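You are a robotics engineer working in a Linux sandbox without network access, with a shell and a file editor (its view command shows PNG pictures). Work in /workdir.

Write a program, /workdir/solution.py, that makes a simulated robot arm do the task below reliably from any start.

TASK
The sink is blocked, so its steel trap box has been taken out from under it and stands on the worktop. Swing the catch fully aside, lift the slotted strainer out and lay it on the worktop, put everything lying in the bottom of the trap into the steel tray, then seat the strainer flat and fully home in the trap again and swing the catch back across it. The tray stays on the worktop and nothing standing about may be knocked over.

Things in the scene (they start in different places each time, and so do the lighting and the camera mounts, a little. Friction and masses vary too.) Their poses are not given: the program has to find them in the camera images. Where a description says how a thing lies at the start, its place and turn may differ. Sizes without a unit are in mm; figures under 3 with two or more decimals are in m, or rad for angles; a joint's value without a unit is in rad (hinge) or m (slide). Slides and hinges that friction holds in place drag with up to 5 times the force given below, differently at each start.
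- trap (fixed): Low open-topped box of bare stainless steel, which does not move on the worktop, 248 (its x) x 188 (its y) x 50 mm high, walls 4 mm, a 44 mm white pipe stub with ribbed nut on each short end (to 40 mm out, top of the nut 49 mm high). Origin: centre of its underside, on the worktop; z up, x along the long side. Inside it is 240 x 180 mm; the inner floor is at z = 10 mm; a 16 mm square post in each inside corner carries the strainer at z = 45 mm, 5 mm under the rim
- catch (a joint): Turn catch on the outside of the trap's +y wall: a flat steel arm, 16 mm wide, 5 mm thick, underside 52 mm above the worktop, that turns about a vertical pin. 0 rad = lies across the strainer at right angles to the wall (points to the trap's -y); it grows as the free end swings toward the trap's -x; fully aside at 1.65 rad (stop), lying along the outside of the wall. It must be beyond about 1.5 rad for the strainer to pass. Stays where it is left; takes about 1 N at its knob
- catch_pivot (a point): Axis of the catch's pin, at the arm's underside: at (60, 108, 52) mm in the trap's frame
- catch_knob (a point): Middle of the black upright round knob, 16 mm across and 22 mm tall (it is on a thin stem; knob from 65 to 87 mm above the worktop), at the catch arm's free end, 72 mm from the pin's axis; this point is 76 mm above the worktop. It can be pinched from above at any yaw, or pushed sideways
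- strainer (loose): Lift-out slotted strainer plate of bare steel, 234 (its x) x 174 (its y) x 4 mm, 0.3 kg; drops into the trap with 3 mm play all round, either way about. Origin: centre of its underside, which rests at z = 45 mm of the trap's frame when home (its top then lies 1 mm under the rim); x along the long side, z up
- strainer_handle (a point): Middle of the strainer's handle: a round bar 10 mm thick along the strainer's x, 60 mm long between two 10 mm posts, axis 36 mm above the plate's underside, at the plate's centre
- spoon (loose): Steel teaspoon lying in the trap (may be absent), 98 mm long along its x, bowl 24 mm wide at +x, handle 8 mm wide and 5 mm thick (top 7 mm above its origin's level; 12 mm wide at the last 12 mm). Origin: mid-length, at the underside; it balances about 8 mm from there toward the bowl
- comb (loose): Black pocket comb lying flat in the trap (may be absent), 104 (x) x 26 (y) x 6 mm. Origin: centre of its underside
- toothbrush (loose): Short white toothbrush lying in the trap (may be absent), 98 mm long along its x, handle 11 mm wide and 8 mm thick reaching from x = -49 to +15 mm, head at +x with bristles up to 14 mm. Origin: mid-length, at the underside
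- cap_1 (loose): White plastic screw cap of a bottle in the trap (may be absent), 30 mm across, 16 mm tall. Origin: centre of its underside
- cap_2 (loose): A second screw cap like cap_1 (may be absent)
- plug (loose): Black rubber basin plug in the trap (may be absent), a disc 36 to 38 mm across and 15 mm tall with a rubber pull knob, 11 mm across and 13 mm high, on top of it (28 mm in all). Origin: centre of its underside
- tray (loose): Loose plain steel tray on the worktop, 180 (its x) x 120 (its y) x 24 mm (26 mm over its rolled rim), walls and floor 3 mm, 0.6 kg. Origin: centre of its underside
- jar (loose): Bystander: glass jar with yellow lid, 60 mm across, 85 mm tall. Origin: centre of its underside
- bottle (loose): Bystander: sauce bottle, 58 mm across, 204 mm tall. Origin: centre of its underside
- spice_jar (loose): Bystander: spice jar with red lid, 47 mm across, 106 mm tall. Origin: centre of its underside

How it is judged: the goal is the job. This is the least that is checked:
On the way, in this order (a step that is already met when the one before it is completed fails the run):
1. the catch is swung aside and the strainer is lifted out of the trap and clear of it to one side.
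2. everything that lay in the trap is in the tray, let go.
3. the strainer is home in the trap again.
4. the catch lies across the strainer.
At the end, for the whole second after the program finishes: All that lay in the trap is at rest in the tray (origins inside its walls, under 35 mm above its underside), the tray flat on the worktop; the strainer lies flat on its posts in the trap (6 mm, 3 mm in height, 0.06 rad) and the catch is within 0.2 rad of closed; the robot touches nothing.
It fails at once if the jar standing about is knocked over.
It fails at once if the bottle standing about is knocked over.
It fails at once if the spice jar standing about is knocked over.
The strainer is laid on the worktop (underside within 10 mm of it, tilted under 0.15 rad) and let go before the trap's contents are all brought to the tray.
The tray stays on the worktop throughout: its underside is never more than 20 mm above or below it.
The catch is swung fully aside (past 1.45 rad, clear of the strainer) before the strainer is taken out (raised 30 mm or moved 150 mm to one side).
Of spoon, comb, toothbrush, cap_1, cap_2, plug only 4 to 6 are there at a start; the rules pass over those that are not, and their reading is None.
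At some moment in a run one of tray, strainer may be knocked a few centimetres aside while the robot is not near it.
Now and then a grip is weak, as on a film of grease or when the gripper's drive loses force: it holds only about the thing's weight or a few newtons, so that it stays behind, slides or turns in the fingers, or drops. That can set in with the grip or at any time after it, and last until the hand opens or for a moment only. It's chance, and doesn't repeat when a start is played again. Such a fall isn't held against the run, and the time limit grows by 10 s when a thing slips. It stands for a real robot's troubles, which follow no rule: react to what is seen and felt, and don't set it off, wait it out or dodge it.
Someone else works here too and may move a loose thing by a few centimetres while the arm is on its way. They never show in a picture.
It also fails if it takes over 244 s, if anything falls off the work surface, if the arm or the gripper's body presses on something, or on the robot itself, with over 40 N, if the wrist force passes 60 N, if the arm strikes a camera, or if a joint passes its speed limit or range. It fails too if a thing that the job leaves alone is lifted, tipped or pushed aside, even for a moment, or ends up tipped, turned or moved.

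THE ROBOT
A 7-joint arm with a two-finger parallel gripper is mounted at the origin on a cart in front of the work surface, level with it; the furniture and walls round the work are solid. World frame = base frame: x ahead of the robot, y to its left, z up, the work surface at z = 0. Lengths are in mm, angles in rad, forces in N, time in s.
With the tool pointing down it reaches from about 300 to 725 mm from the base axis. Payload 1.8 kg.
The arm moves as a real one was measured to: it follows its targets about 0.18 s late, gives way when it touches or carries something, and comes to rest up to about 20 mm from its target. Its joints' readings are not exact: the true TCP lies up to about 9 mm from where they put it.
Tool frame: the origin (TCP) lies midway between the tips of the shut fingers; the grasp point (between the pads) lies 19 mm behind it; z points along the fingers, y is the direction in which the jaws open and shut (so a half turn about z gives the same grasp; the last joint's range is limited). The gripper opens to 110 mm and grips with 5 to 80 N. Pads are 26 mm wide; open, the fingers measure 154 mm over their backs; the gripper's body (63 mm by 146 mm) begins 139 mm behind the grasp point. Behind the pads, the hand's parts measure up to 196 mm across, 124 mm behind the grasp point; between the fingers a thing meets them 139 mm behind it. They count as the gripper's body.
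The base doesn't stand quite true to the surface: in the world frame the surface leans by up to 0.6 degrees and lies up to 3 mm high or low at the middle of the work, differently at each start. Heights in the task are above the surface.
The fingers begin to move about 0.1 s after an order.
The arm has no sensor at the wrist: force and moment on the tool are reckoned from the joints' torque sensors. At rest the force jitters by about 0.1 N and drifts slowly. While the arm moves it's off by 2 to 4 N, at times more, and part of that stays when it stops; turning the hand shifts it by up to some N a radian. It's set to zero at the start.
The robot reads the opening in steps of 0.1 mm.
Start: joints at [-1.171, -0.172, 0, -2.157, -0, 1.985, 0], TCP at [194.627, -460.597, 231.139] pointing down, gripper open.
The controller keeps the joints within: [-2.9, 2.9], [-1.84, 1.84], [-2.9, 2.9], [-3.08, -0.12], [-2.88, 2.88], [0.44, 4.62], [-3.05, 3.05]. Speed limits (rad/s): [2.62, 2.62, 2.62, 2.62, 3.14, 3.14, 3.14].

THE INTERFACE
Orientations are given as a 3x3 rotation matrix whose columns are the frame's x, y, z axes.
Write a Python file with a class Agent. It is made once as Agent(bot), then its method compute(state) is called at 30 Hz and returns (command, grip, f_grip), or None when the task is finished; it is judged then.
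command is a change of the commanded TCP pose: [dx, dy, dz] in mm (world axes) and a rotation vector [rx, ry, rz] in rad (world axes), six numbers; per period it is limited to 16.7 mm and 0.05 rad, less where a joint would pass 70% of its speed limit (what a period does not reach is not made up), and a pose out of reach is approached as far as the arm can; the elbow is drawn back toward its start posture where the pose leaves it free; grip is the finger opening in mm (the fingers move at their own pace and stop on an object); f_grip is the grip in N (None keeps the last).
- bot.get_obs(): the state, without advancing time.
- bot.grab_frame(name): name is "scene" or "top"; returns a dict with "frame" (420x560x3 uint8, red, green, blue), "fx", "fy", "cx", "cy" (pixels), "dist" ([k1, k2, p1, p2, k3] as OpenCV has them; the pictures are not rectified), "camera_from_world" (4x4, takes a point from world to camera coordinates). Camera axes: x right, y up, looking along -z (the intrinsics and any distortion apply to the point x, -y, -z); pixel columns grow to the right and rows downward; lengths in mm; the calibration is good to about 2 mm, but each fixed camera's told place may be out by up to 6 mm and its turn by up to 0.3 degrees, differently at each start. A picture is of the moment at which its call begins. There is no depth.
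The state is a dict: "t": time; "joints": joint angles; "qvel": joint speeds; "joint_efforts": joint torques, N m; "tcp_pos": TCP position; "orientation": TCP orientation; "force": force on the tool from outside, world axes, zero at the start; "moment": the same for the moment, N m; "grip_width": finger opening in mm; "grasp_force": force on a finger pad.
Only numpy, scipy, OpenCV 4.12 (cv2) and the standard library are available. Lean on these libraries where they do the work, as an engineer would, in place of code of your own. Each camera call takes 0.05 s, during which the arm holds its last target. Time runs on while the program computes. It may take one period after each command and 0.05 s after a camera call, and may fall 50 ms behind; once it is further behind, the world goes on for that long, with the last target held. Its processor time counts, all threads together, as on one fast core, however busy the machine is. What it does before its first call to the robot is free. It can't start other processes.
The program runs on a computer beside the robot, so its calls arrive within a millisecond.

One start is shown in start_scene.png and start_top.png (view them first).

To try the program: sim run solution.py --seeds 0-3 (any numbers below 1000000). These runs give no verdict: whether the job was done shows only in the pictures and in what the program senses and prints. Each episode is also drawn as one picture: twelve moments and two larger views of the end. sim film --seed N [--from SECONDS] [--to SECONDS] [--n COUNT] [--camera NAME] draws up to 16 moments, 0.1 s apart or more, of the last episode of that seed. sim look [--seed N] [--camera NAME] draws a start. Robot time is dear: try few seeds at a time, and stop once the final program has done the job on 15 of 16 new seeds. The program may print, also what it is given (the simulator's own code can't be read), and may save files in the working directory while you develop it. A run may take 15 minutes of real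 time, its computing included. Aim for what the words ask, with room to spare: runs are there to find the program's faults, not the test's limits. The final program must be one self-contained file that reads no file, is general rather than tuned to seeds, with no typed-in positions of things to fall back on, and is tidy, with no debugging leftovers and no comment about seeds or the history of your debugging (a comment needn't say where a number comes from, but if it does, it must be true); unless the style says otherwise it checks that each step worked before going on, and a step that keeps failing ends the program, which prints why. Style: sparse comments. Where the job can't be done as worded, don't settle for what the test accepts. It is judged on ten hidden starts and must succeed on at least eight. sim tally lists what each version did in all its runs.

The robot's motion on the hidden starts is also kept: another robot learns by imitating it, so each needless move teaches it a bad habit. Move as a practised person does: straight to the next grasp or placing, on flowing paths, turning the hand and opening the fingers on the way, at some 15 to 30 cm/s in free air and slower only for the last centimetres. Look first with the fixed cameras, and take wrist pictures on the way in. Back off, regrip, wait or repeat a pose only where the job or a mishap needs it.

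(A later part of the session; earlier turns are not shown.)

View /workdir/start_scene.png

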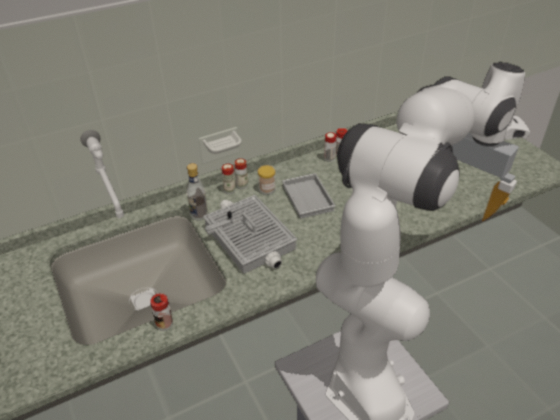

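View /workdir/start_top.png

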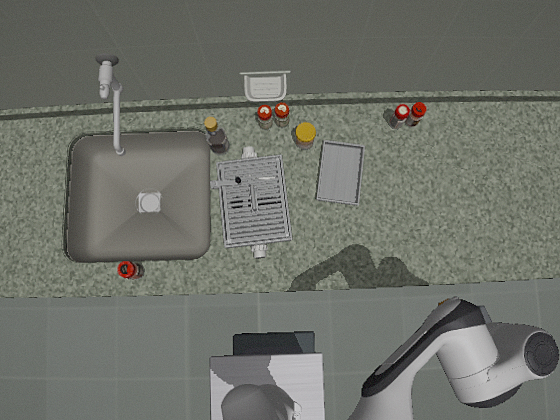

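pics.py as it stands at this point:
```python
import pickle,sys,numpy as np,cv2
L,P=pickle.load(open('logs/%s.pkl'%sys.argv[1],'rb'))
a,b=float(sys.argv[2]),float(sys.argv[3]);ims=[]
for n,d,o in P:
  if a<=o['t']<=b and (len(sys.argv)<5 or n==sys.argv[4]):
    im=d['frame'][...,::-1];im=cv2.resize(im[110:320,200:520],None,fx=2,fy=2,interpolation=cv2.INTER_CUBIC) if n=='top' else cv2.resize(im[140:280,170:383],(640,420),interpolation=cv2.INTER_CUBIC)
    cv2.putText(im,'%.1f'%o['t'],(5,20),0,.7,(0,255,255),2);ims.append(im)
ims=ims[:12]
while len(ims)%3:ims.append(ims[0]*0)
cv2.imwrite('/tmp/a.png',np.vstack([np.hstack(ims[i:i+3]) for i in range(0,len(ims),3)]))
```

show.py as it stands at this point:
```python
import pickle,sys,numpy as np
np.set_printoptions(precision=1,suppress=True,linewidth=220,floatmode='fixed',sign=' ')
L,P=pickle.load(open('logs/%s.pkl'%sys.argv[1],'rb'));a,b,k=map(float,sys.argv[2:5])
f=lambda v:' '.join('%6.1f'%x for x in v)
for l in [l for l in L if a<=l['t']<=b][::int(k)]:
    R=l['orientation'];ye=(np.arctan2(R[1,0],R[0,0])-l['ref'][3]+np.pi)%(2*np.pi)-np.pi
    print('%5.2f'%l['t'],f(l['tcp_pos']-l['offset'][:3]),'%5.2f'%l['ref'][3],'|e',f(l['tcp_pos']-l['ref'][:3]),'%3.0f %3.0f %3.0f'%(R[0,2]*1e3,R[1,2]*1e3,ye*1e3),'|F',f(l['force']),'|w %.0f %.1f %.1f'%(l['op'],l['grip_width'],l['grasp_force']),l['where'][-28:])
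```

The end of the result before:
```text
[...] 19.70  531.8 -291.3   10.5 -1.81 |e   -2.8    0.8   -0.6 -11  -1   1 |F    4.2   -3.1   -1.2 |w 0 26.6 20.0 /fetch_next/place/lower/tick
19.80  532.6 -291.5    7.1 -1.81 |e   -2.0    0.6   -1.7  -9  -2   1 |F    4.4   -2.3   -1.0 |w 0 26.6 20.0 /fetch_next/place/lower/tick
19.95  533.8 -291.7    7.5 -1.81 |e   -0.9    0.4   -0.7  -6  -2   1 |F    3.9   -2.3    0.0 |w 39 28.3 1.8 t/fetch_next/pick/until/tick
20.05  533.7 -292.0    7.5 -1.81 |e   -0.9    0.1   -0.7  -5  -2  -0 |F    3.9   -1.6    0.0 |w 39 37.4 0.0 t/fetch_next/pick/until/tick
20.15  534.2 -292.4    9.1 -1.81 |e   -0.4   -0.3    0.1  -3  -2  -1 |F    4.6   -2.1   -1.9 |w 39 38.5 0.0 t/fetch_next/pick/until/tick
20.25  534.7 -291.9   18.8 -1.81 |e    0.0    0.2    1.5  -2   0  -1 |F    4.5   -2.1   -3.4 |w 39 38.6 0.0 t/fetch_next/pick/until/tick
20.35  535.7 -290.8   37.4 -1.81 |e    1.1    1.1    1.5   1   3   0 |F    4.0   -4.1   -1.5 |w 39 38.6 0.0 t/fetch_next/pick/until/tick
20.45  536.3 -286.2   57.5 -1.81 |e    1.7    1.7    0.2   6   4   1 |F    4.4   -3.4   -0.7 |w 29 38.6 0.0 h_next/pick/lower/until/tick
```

```bash
cd /workdir; sim film --seed 0 --from 41 --to 46 --n 12 --camera top;  python3 pics.py 191857 22 50 top
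```

View /tmp/a.png

```text
picture: /workdir/pics/part_0_0.png
```

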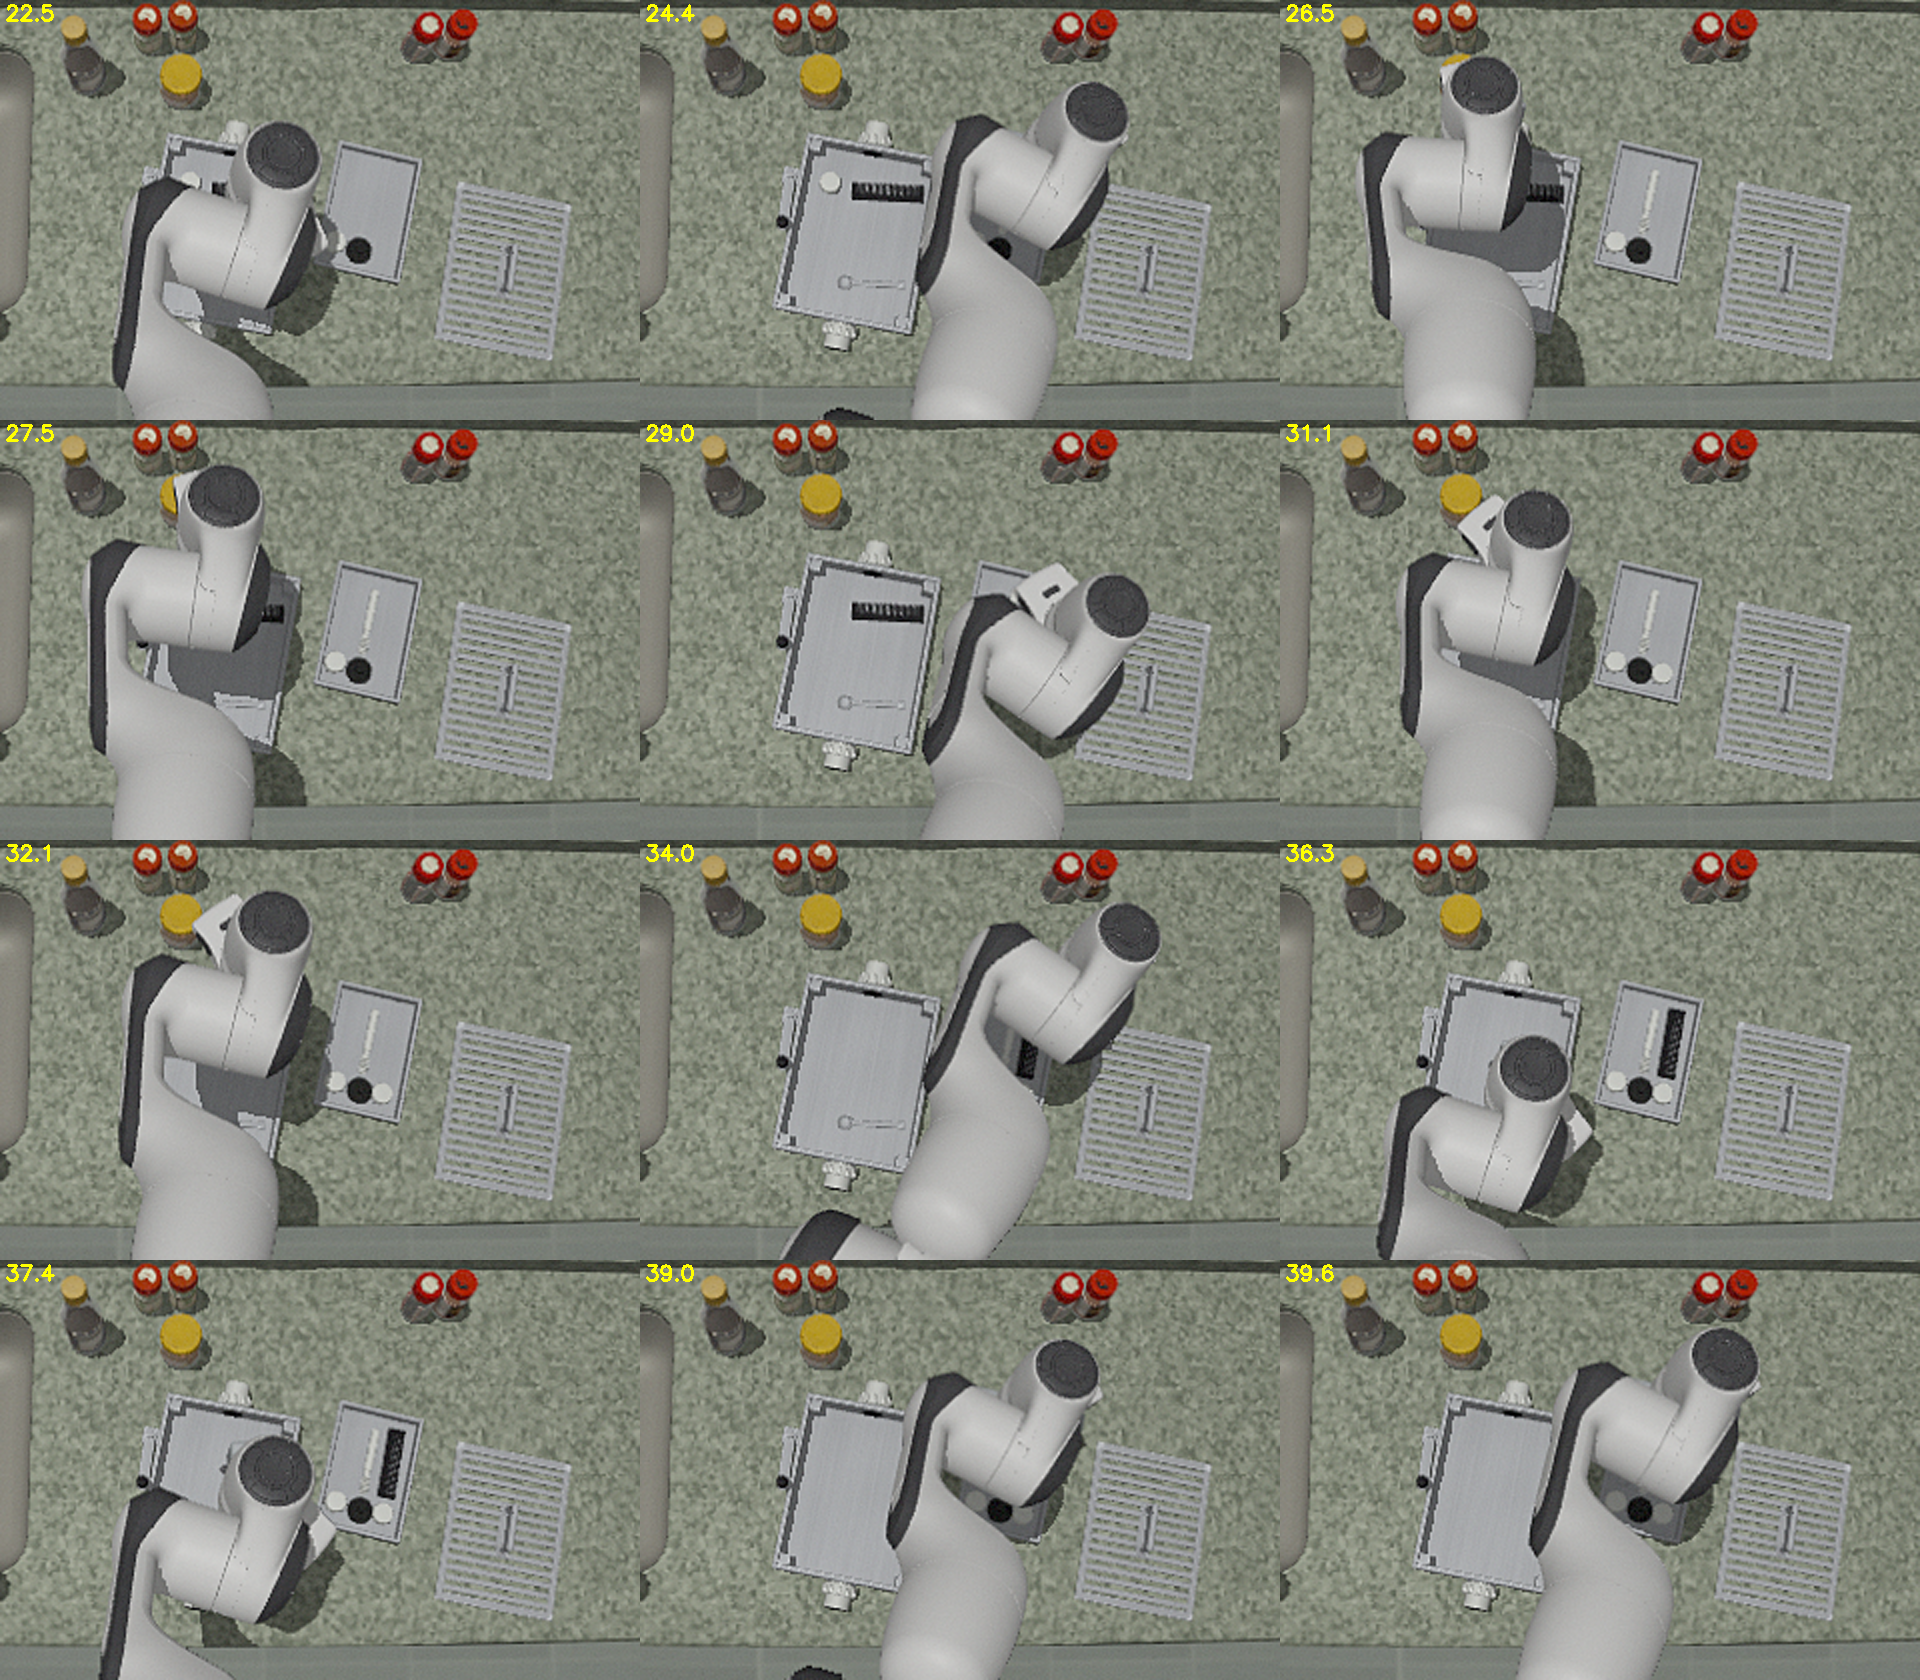

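View /workdir/pics/part_0_0.png

```bash
cd /workdir; python3 show.py 191857 40 50 3
```

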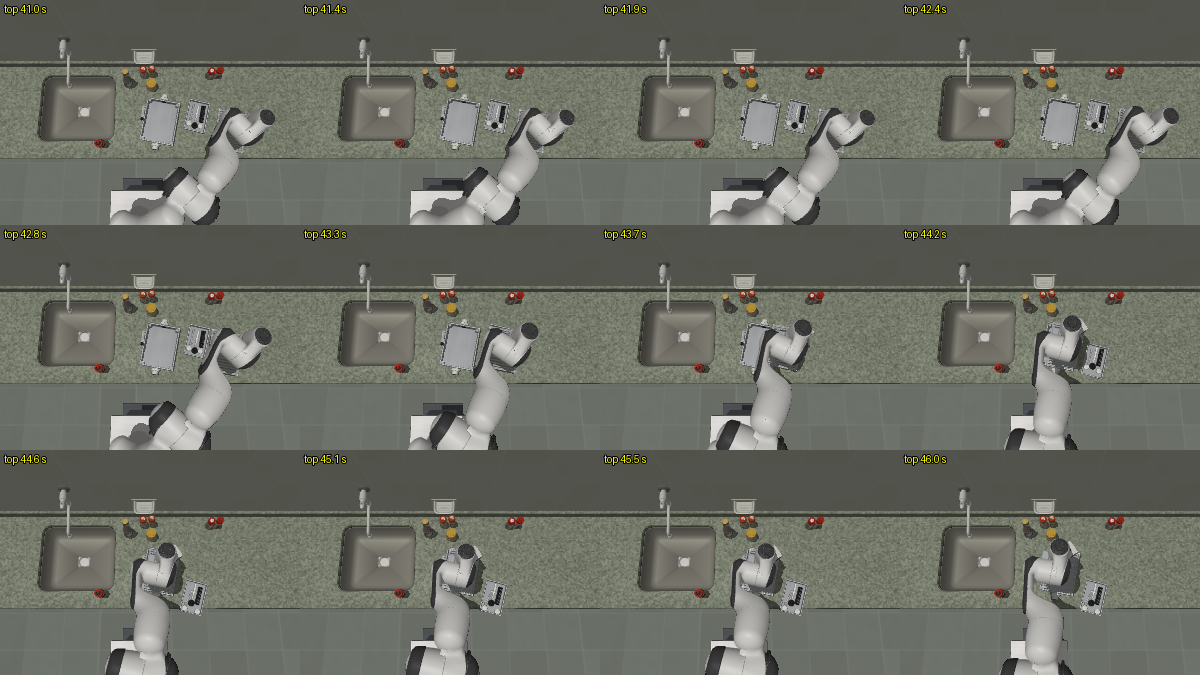

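```text
40.00  552.8 -410.0   58.5 -0.23 |e   -0.5   -1.5    1.5  -2  -2   2 |F   -7.4   -2.6   -0.6 |w 46 46.0 0.0 ip_strainer/lower/until/tick
40.10  539.9 -435.3   57.4 -0.22 |e   -0.8   -1.9    0.4  -1  -1  -0 |F   -8.4   -1.5   -0.9 |w 46 46.0 0.0 ip_strainer/lower/until/tick
40.20  527.2 -459.8   57.1 -0.22 |e   -0.9   -1.4    0.1  -2   0  -1 |F   -8.1   -2.4   -0.6 |w 46 46.0 0.0 ip_strainer/lower/until/tick
40.30  515.0 -484.7   57.4 -0.21 |e   -0.4   -1.3    0.4  -2   1  -1 |F   -8.8   -0.4   -1.2 |w 46 46.0 0.0 ip_strainer/lower/until/tick
40.40  503.7 -507.7   57.1 -0.21 |e    0.2   -0.9    0.1  -1  -0  -2 |F   -9.0   -2.6    0.7 |w 46 46.0 0.0 ip_strainer/lower/until/tick
40.50  494.6 -525.1   56.0 -0.21 |e    0.2   -0.3   -1.0  -1  -2  -2 |F  -10.0   -3.0    0.0 |w 46 46.0 0.0 ip_strainer/lower/until/tick
40.60  489.0 -535.1   52.4 -0.21 |e    0.0    0.3   -2.8  -1  -2  -3 |F   -8.3   -1.2    0.3 |w 46 46.0 0.0 ip_strainer/lower/until/tick
40.70  487.4 -539.1   41.2 -0.21 |e    0.3    0.0   -2.7  -0  -4  -2 |F   -9.2   -2.8    1.2 |w 46 46.0 0.0 ack/grip_strainer/lower/tick
40.80  487.1 -539.4   25.2 -0.21 |e    0.2    0.0    0.0  -2  -3  -2 |F   -8.4   -0.4   -0.4 |w 46 46.0 0.0 ack/grip_strainer/lower/tick
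40.90  486.4 -538.8   12.6 -0.21 |e   -0.6    0.6    1.3  -6   0  -2 |F   -8.6   -2.3   -0.6 |w 46 46.0 0.0 ack/grip_strainer/lower/tick
41.00  486.2 -538.8    5.9 -0.21 |e   -0.7    0.6   -0.5  -7   1  -2 |F   -8.3   -2.2    0.0 |w 46 46.0 0.0 ack/grip_strainer/lower/tick
41.10  486.6 -539.4    2.6 -0.21 |e   -0.3    0.0   -0.9  -6  -0  -2 |F   -8.8   -0.7    3.6 |w 46 46.0 2.4 ack/grip_strainer/lower/tick
41.20  486.9 -539.6    2.9 -0.21 |e   -0.1   -0.1    2.1  -5  -1  -2 |F   -8.1   -0.9    2.2 |w 46 46.0 1.4 ack/grip_strainer/lower/tick
41.30  486.9 -539.7    2.0 -0.21 |e   -0.0   -0.3   -0.6  -4  -2  -2 |F   -8.8   -0.3    6.7 |w 46 46.0 3.6 ack/grip_strainer/until/tick
41.40  487.4 -540.2    3.5 -0.21 |e    0.5   -0.8    0.9  -2  -4  -2 |F   -8.6   -1.6    1.1 |w 46 46.0 0.3 ack/grip_strainer/until/tick
41.55  487.5 -540.4    4.2 -0.21 |e    0.6   -1.0    0.8  -2  -4  -2 |F   -8.5   -0.6   -0.8 |w 0 46.0 0.0 ner_back/grip_strainer/close
41.65  487.6 -540.5    4.2 -0.21 |e    0.6   -1.0    0.2  -1  -4  -2 |F   -8.4   -0.8   -1.0 |w 0 46.0 0.0 ner_back/grip_strainer/close
41.75  487.6 -540.4    4.2 -0.21 |e    0.6   -1.0    0.1  -1  -4  -1 |F   -8.4   -0.7   -0.8 |w 0 20.0 0.0 ner_back/grip_strainer/close
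41.85  487.5 -540.5    4.2 -0.21 |e    0.6   -1.0    0.1  -0  -3  -1 |F   -8.3   -1.2   -0.8 |w 0 3.2 50.1 ner_back/grip_strainer/close
41.95  487.5 -540.5    4.2 -0.21 |e    0.6   -1.0    0.1  -0  -3  -1 |F   -8.1   -1.5   -0.6 |w 0 2.8 50.0 ack/seat_strainer/until/tick
42.05  487.5 -540.5    4.2 -0.21 |e    0.6   -1.0    0.1  -0  -3  -2 |F   -8.1   -1.4   -0.7 |w 0 2.8 50.0 ack/seat_strainer/until/tick
42.15  487.4 -540.3    4.5 -0.21 |e    0.5   -0.9   -0.1  -0  -2  -2 |F   -7.7   -1.6   -4.6 |w 0 2.8 50.0 ack/seat_strainer/until/tick
42.25  485.7 -538.3    8.5 -0.21 |e   -1.2    1.2   -2.3  -5   3  -2 |F   -8.1   -2.4   -5.6 |w 0 2.8 50.0 ack/seat_strainer/until/tick
42.35  484.8 -536.7   21.9 -0.21 |e   -2.1    2.7   -4.2  -9   9  -1 |F   -8.9   -2.2   -5.2 |w 0 2.8 50.0 ack/seat_strainer/until/tick
42.45  486.3 -535.0   42.7 -0.21 |e   -0.9    2.4   -4.8  -5   9   1 |F   -8.8   -3.0   -4.2 |w 0 2.8 50.0 ack/seat_strainer/until/tick
42.55  488.2 -528.2   65.5 -0.21 |e   -0.1    1.4   -4.0   1   6   5 |F   -8.5   -4.1   -2.5 |w 0 2.8 50.0 ack/seat_strainer/until/tick
42.65  490.5 -513.1   84.9 -0.21 |e    0.2    1.3   -3.2   7   4   4 |F   -7.9   -4.4   -1.7 |w 0 2.8 50.0 ack/seat_strainer/until/tick
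42.75  493.3 -490.4   96.3 -0.21 |e   -0.0    2.3   -1.7   7   4   3 |F   -8.3   -3.4   -1.0 |w 0 2.8 50.0 ack/seat_strainer/until/tick
42.85  496.5 -465.0  100.6 -0.20 |e   -0.1    3.1    0.6   3   5   4 |F   -8.4   -2.1   -3.1 |w 0 2.8 50.0 ack/seat_strainer/until/tick
42.95  500.3 -439.9  101.6 -0.20 |e    0.3    3.5    1.6  -1   5   5 |F   -8.1   -1.6   -3.4 |w 0 2.8 50.0 ack/seat_strainer/until/tick
43.05  504.1 -415.4  100.7 -0.20 |e    0.7    3.2    0.7  -1   5   4 |F   -7.6   -2.5   -3.1 |w 0 2.8 50.0 ack/seat_strainer/until/tick
43.15  507.3 -391.1   99.8 -0.20 |e    0.6    2.8   -0.2  -2   4   4 |F   -7.6   -2.9   -4.3 |w 0 2.8 50.0 ack/seat_strainer/until/tick
43.25  510.4 -366.8   99.8 -0.20 |e    0.3    2.2   -0.2  -2   4   3 |F   -7.9   -1.5   -3.8 |w 0 2.8 50.0 ack/seat_strainer/until/tick
43.35  513.7 -342.5  100.0 -0.20 |e    0.3    1.7    0.0  -1   2   2 |F   -8.7   -0.3   -4.0 |w 0 2.8 50.0 ack/seat_strainer/until/tick
43.45  516.9 -318.0   99.9 -0.20 |e    0.2    1.5   -0.1  -0   2   1 |F   -7.9   -2.8   -4.1 |w 0 2.8 50.0 ack/seat_strainer/until/tick
43.55  520.0 -293.4   99.8 -0.20 |e   -0.1    1.4   -0.2   0   1   1 |F   -9.2   -2.1   -4.3 |w 0 2.8 50.0 ack/seat_strainer/until/tick
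43.65  523.2 -268.8   99.8 -0.20 |e   -0.3    1.1   -0.2   0   1   1 |F   -8.6   -2.0   -3.7 |w 0 2.8 50.0 ack/seat_strainer/until/tick
43.75  526.4 -244.4   99.8 -0.20 |e   -0.4    0.8   -0.2   0   1   0 |F   -8.5   -2.0   -3.0 |w 0 2.8 50.0 ack/seat_strainer/until/tick
43.85  529.7 -219.8   99.8 -0.20 |e   -0.5    0.6   -0.2   0   1   0 |F   -8.8   -2.1   -3.0 |w 0 2.8 50.0 ack/seat_strainer/until/tick
43.95  532.9 -195.1   99.8 -0.20 |e   -0.7    0.6   -0.2  -0   1   0 |F   -8.4   -2.8   -2.6 |w 0 2.8 50.0 ack/seat_strainer/until/tick
44.05  536.1 -170.7   99.8 -0.20 |e   -0.9    0.2   -0.2  -1   1   0 |F   -8.8   -2.7   -3.8 |w 0 2.8 50.0 ack/seat_strainer/until/tick
44.15  538.8 -149.0   99.9 -0.20 |e   -1.2   -0.6   -0.1  -1   1   1 |F   -8.7   -1.0   -4.0 |w 0 2.8 50.0 ack/seat_strainer/until/tick
44.25  541.0 -133.3   99.2 -0.20 |e   -1.2   -1.5   -0.6  -1   1   2 |F   -7.9   -2.0   -1.5 |w 0 2.8 50.0 ack/seat_strainer/until/tick
44.40  543.7 -124.0   86.3 -0.20 |e   -0.0   -3.3   -1.6   7  -5   2 |F   -8.2   -1.2   -2.3 |w 0 2.8 50.0 ack/seat_strainer/lower/tick
44.50  542.0 -121.9   73.0 -0.20 |e   -1.9   -2.2    0.9   2  -3   1 |F   -8.7   -1.7   -4.2 |w 0 2.8 50.0 ack/seat_strainer/lower/tick
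44.60  541.3 -120.9   64.3 -0.20 |e   -2.5   -1.1    1.2  -4   2   1 |F   -8.4   -2.5   -2.5 |w 0 2.8 50.0 ack/seat_strainer/lower/tick
44.70  542.7 -121.2   59.0 -0.20 |e   -1.2   -1.4   -1.3  -2   3   0 |F   -8.8   -1.0   -3.1 |w 0 2.8 50.0 ack/seat_strainer/lower/tick
44.80  543.6 -121.1   55.9 -0.20 |e   -0.2   -1.4   -1.6  -1   3   1 |F   -8.7   -2.6   -3.0 |w 0 2.8 50.0 ack/seat_strainer/lower/tick
44.90  543.7 -120.8   55.0 -0.20 |e   -0.2   -1.0    0.2  -1   2   1 |F   -8.4   -2.3   -1.9 |w 0 2.8 50.0 ack/seat_strainer/lower/tick
45.00  543.5 -120.7   53.6 -0.20 |e   -0.4   -0.9    1.6  -0   1   1 |F   -9.3   -2.7   -1.6 |w 0 2.8 50.0 ack/seat_strainer/lower/tick
45.10  543.0 -120.6   50.8 -0.20 |e   -0.9   -0.8    1.7  -0   1   2 |F  -10.4   -2.9   -1.8 |w 0 2.8 50.0 ack/seat_strainer/lower/tick
45.20  543.0 -120.6   50.5 -0.20 |e   -0.8   -0.9    0.0  -0  -0   2 |F  -11.8   -2.8    4.4 |w 46 2.8 50.0 r_back/seat_strainer/release
45.30  543.1 -120.7   50.6 -0.20 |e   -0.8   -0.9    0.1  -0  -1   2 |F  -11.8   -2.7    2.4 |w 46 2.8 50.0 _strainer/release/until/tick
45.40  543.7 -120.7   51.0 -0.20 |e   -0.2   -0.9    0.5   1  -2   2 |F   -9.3   -3.0    0.2 |w 44 28.9 0.0 swing_catch/lower/until/tick
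45.50  544.5 -120.7   51.7 -0.20 |e    0.6   -1.0    1.2   2  -2   3 |F   -9.0   -2.8   -0.9 |w 44 42.4 0.0 swing_catch/lower/until/tick
45.60  545.3 -121.2   55.6 -0.20 |e    1.4   -1.5    2.7   3  -4   3 |F   -9.2   -2.4   -4.0 |w 44 43.9 0.0 swing_catch/lower/until/tick
45.70  545.6 -122.1   69.9 -0.20 |e    1.7   -2.3    4.2   1  -5   1 |F   -8.1   -1.9   -1.8 |w 44 44.0 0.0 swing_catch/lower/until/tick
45.80  547.1 -121.7   90.3 -0.20 |e    3.2   -2.2    3.5   5  -7  -2 |F   -7.6   -4.2   -0.3 |w 44 44.0 0.0 swing_catch/lower/until/tick
45.90  548.3 -114.3  106.2 -0.20 |e    4.0    0.2    1.4  12  -8  -2 |F   -8.2   -4.0    1.1 |w 44 44.0 0.0 swing_catch/lower/until/tick
46.00  548.8  -97.2  113.3 -0.20 |e    3.3    1.5    1.6  13 -10  -5 |F   -9.0   -3.5    0.7 |w 44 44.0 0.0 swing_catch/lower/until/tick
46.10  549.3  -72.4  115.1 -0.20 |e    1.6    1.1    3.1   8  -8  -4 |F   -9.2   -2.9   -0.3 |w 44 44.0 0.0 swing_catch/lower/until/tick
46.20  551.1  -46.3  114.7 -0.20 |e    1.2   -0.3    2.7   5  -6  -1 |F   -6.9   -1.6   -0.2 |w 44 44.0 0.0 swing_catch/lower/until/tick
46.30  551.8  -26.0  109.9 -0.20 |e    0.2   -1.7    0.4   4  -4   2 |F   -8.3   -0.5    1.3 |w 44 44.0 0.0 swing_catch/lower/until/tick
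46.40  552.7  -15.2   95.7 -0.20 |e    0.2   -1.5   -0.8   6  -0   2 |F   -8.7   -0.5    0.1 |w 44 44.0 0.0 catch/swing_catch/lower/tick
46.50  551.2  -11.5   78.4 -0.20 |e   -1.4    0.2    0.7  -2   5   1 |F   -9.0   -2.3   -1.7 |w 44 44.0 0.0 catch/swing_catch/lower/tick
46.60  550.3  -11.2   67.4 -0.20 |e   -2.3    0.6    1.5 -10   8  -0 |F   -8.3   -1.8    0.1 |w 0 44.0 0.0 lose_catch/swing_catch/close
46.70  551.2  -12.2   63.4 -0.20 |e   -1.4   -0.4   -0.6  -9   7  -1 |F   -7.8   -2.2   -1.1 |w 0 44.0 0.0 lose_catch/swing_catch/close
46.80  551.8  -12.1   63.1 -0.20 |e   -0.8   -0.4   -0.9  -5   5  -1 |F   -7.6   -2.2    0.2 |w 0 18.0 0.0 lose_catch/swing_catch/close
46.90  551.9  -12.1   63.0 -0.20 |e   -0.8   -0.4   -1.0  -4   3  -0 |F   -8.5   -2.0    1.4 |w 0 13.5 8.0 close_catch/swing_catch/tick
47.00  551.9  -12.1   63.1 -0.20 |e   -0.7   -0.3   -0.9  -4   2   0 |F   -9.0   -1.9    0.6 |w 0 13.5 8.0 close_catch/swing_catch/tick
47.10  551.9  -12.2   63.1 -0.20 |e   -0.7   -0.4   -0.9  -4   2   0 |F   -8.8   -0.6    0.8 |w 0 13.5 8.0 close_catch/swing_catch/tick
47.20  551.8  -13.1   63.1 -0.20 |e   -0.6   -0.0   -0.9  -4   1  -1 |F  -10.1    1.3    0.2 |w 0 13.5 8.0 close_catch/swing_catch/tick
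47.30  551.3  -17.4   63.1 -0.20 |e   -0.4    0.6   -0.9  -4  -0  -0 |F   -9.9    1.5    0.2 |w 0 13.5 8.0 close_catch/swing_catch/tick
47.40  550.8  -25.0   63.0 -0.20 |e   -0.5    1.9   -1.0  -4  -2   3 |F  -10.0    1.2    0.2 |w 0 13.5 8.0 close_catch/swing_catch/tick
47.50  550.7  -33.1   63.2 -0.20 |e   -1.6    4.6   -0.8  -4  -0   4 |F   -9.7    1.8   -1.5 |w 0 13.5 8.0 close_catch/swing_catch/tick
47.60  552.3  -43.6   63.2 -0.20 |e   -2.7    4.8   -0.8  -3  -1   5 |F  -10.3    1.3   -1.9 |w 0 13.5 8.0 close_catch/swing_catch/tick
47.70  555.5  -55.0   63.2 -0.20 |e   -3.7    3.5   -0.8  -6  -1   3 |F  -12.1    0.0   -0.4 |w 0 13.5 8.0 close_catch/swing_catch/tick
47.80  561.7  -64.8   63.3 -0.20 |e   -3.3    3.1   -0.7  -7  -2   2 |F  -11.0   -0.3   -0.9 |w 0 13.5 8.0 close_catch/swing_catch/tick
47.90  569.5  -73.6   63.3 -0.20 |e   -2.6    2.6   -0.7  -7  -2   1 |F   -9.7    1.4   -0.9 |w 0 13.5 8.0 close_catch/swing_catch/tick
48.00  578.5  -81.1   63.3 -0.20 |e   -1.9    2.3   -0.7  -5  -2   0 |F  -10.2    0.2   -0.9 |w 0 13.5 8.0 close_catch/swing_catch/tick
48.10  588.0  -87.2   63.4 -0.20 |e   -1.6    2.0   -0.6  -5  -2  -0 |F  -12.4    0.3   -1.7 |w 0 13.5 8.0 close_catch/swing_catch/tick
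48.20  597.6  -91.7   63.3 -0.20 |e   -1.8    1.8   -0.7  -4  -2  -1 |F  -11.1    0.7    0.6 |w 0 13.5 8.0 close_catch/swing_catch/tick
48.30  605.1  -94.3   63.3 -0.20 |e   -1.8    1.4   -0.7  -3  -2  -4 |F  -11.0   -0.9    0.3 |w 0 13.5 8.0 close_catch/swing_catch/tick
48.40  609.2  -95.4   63.4 -0.20 |e   -1.3    1.0   -0.6   0  -2  -4 |F  -10.1    1.0   -0.6 |w 0 13.5 8.0 close_catch/swing_catch/tick
48.50  609.9  -95.6   63.5 -0.20 |e   -1.3    1.0   -0.5   1  -2  -3 |F  -10.2   -0.1   -0.6 |w 0 13.5 8.0 close_catch/swing_catch/tick
48.60  609.9  -95.6   63.5 -0.20 |e   -1.3    1.0   -0.5   1  -2  -2 |F  -10.4    0.0   -1.2 |w 44 13.5 8.0 ing_catch/release/until/tick
48.70  610.8  -96.3   64.2 -0.20 |e   -0.4    0.2    0.2   3  -2  -3 |F   -8.1   -0.6    0.0 |w 44 27.8 0.0 h/find_catch/rise/until/tick
48.80  613.3  -98.9   66.5 -0.20 |e    2.2   -2.3    2.5   8  -4  -6 |F   -8.4   -1.7   -0.2 |w 44 42.0 0.0 h/find_catch/rise/until/tick
48.90  614.3  -99.9   67.6 -0.20 |e    3.1   -3.4    2.9  10  -5  -6 |F   -8.8   -1.3   -1.4 |w 44 43.7 0.0 h/find_catch/rise/until/tick
49.00  614.7 -100.1   74.3 -0.20 |e    3.5   -3.5    2.4   7  -5  -6 |F   -8.0   -2.7   -1.6 |w 44 44.0 0.0 h/find_catch/rise/until/tick
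49.10  615.6  -99.9   91.3 -0.20 |e    4.4   -3.4    2.0   5  -3  -5 |F   -8.2   -3.0   -1.0 |w 44 44.0 0.0 h/find_catch/rise/until/tick
49.20  616.4  -99.9  112.4 -0.20 |e    5.2   -3.3    1.3   7  -3  -5 |F   -8.2   -1.3   -0.9 |w 44 44.0 0.0 h/find_catch/rise/until/tick
49.30  615.6 -100.1  130.5 -0.20 |e    4.4   -3.5    0.1  11  -4  -5 |F   -8.3   -2.3    0.2 |w 44 44.0 0.0 h/find_catch/rise/until/tick
49.40  614.3 -100.0  140.3 -0.20 |e    3.1   -3.5   -0.1  13  -5  -5 |F   -7.9   -2.2    0.8 |w 44 44.0 0.0 h/find_catch/rise/until/tick
49.55  611.9  -99.5  143.1 -0.20 |e    0.7   -2.9    1.1   6  -4  -5 |F   -8.3   -1.8   -1.4 |w 44 44.0 0.0
```

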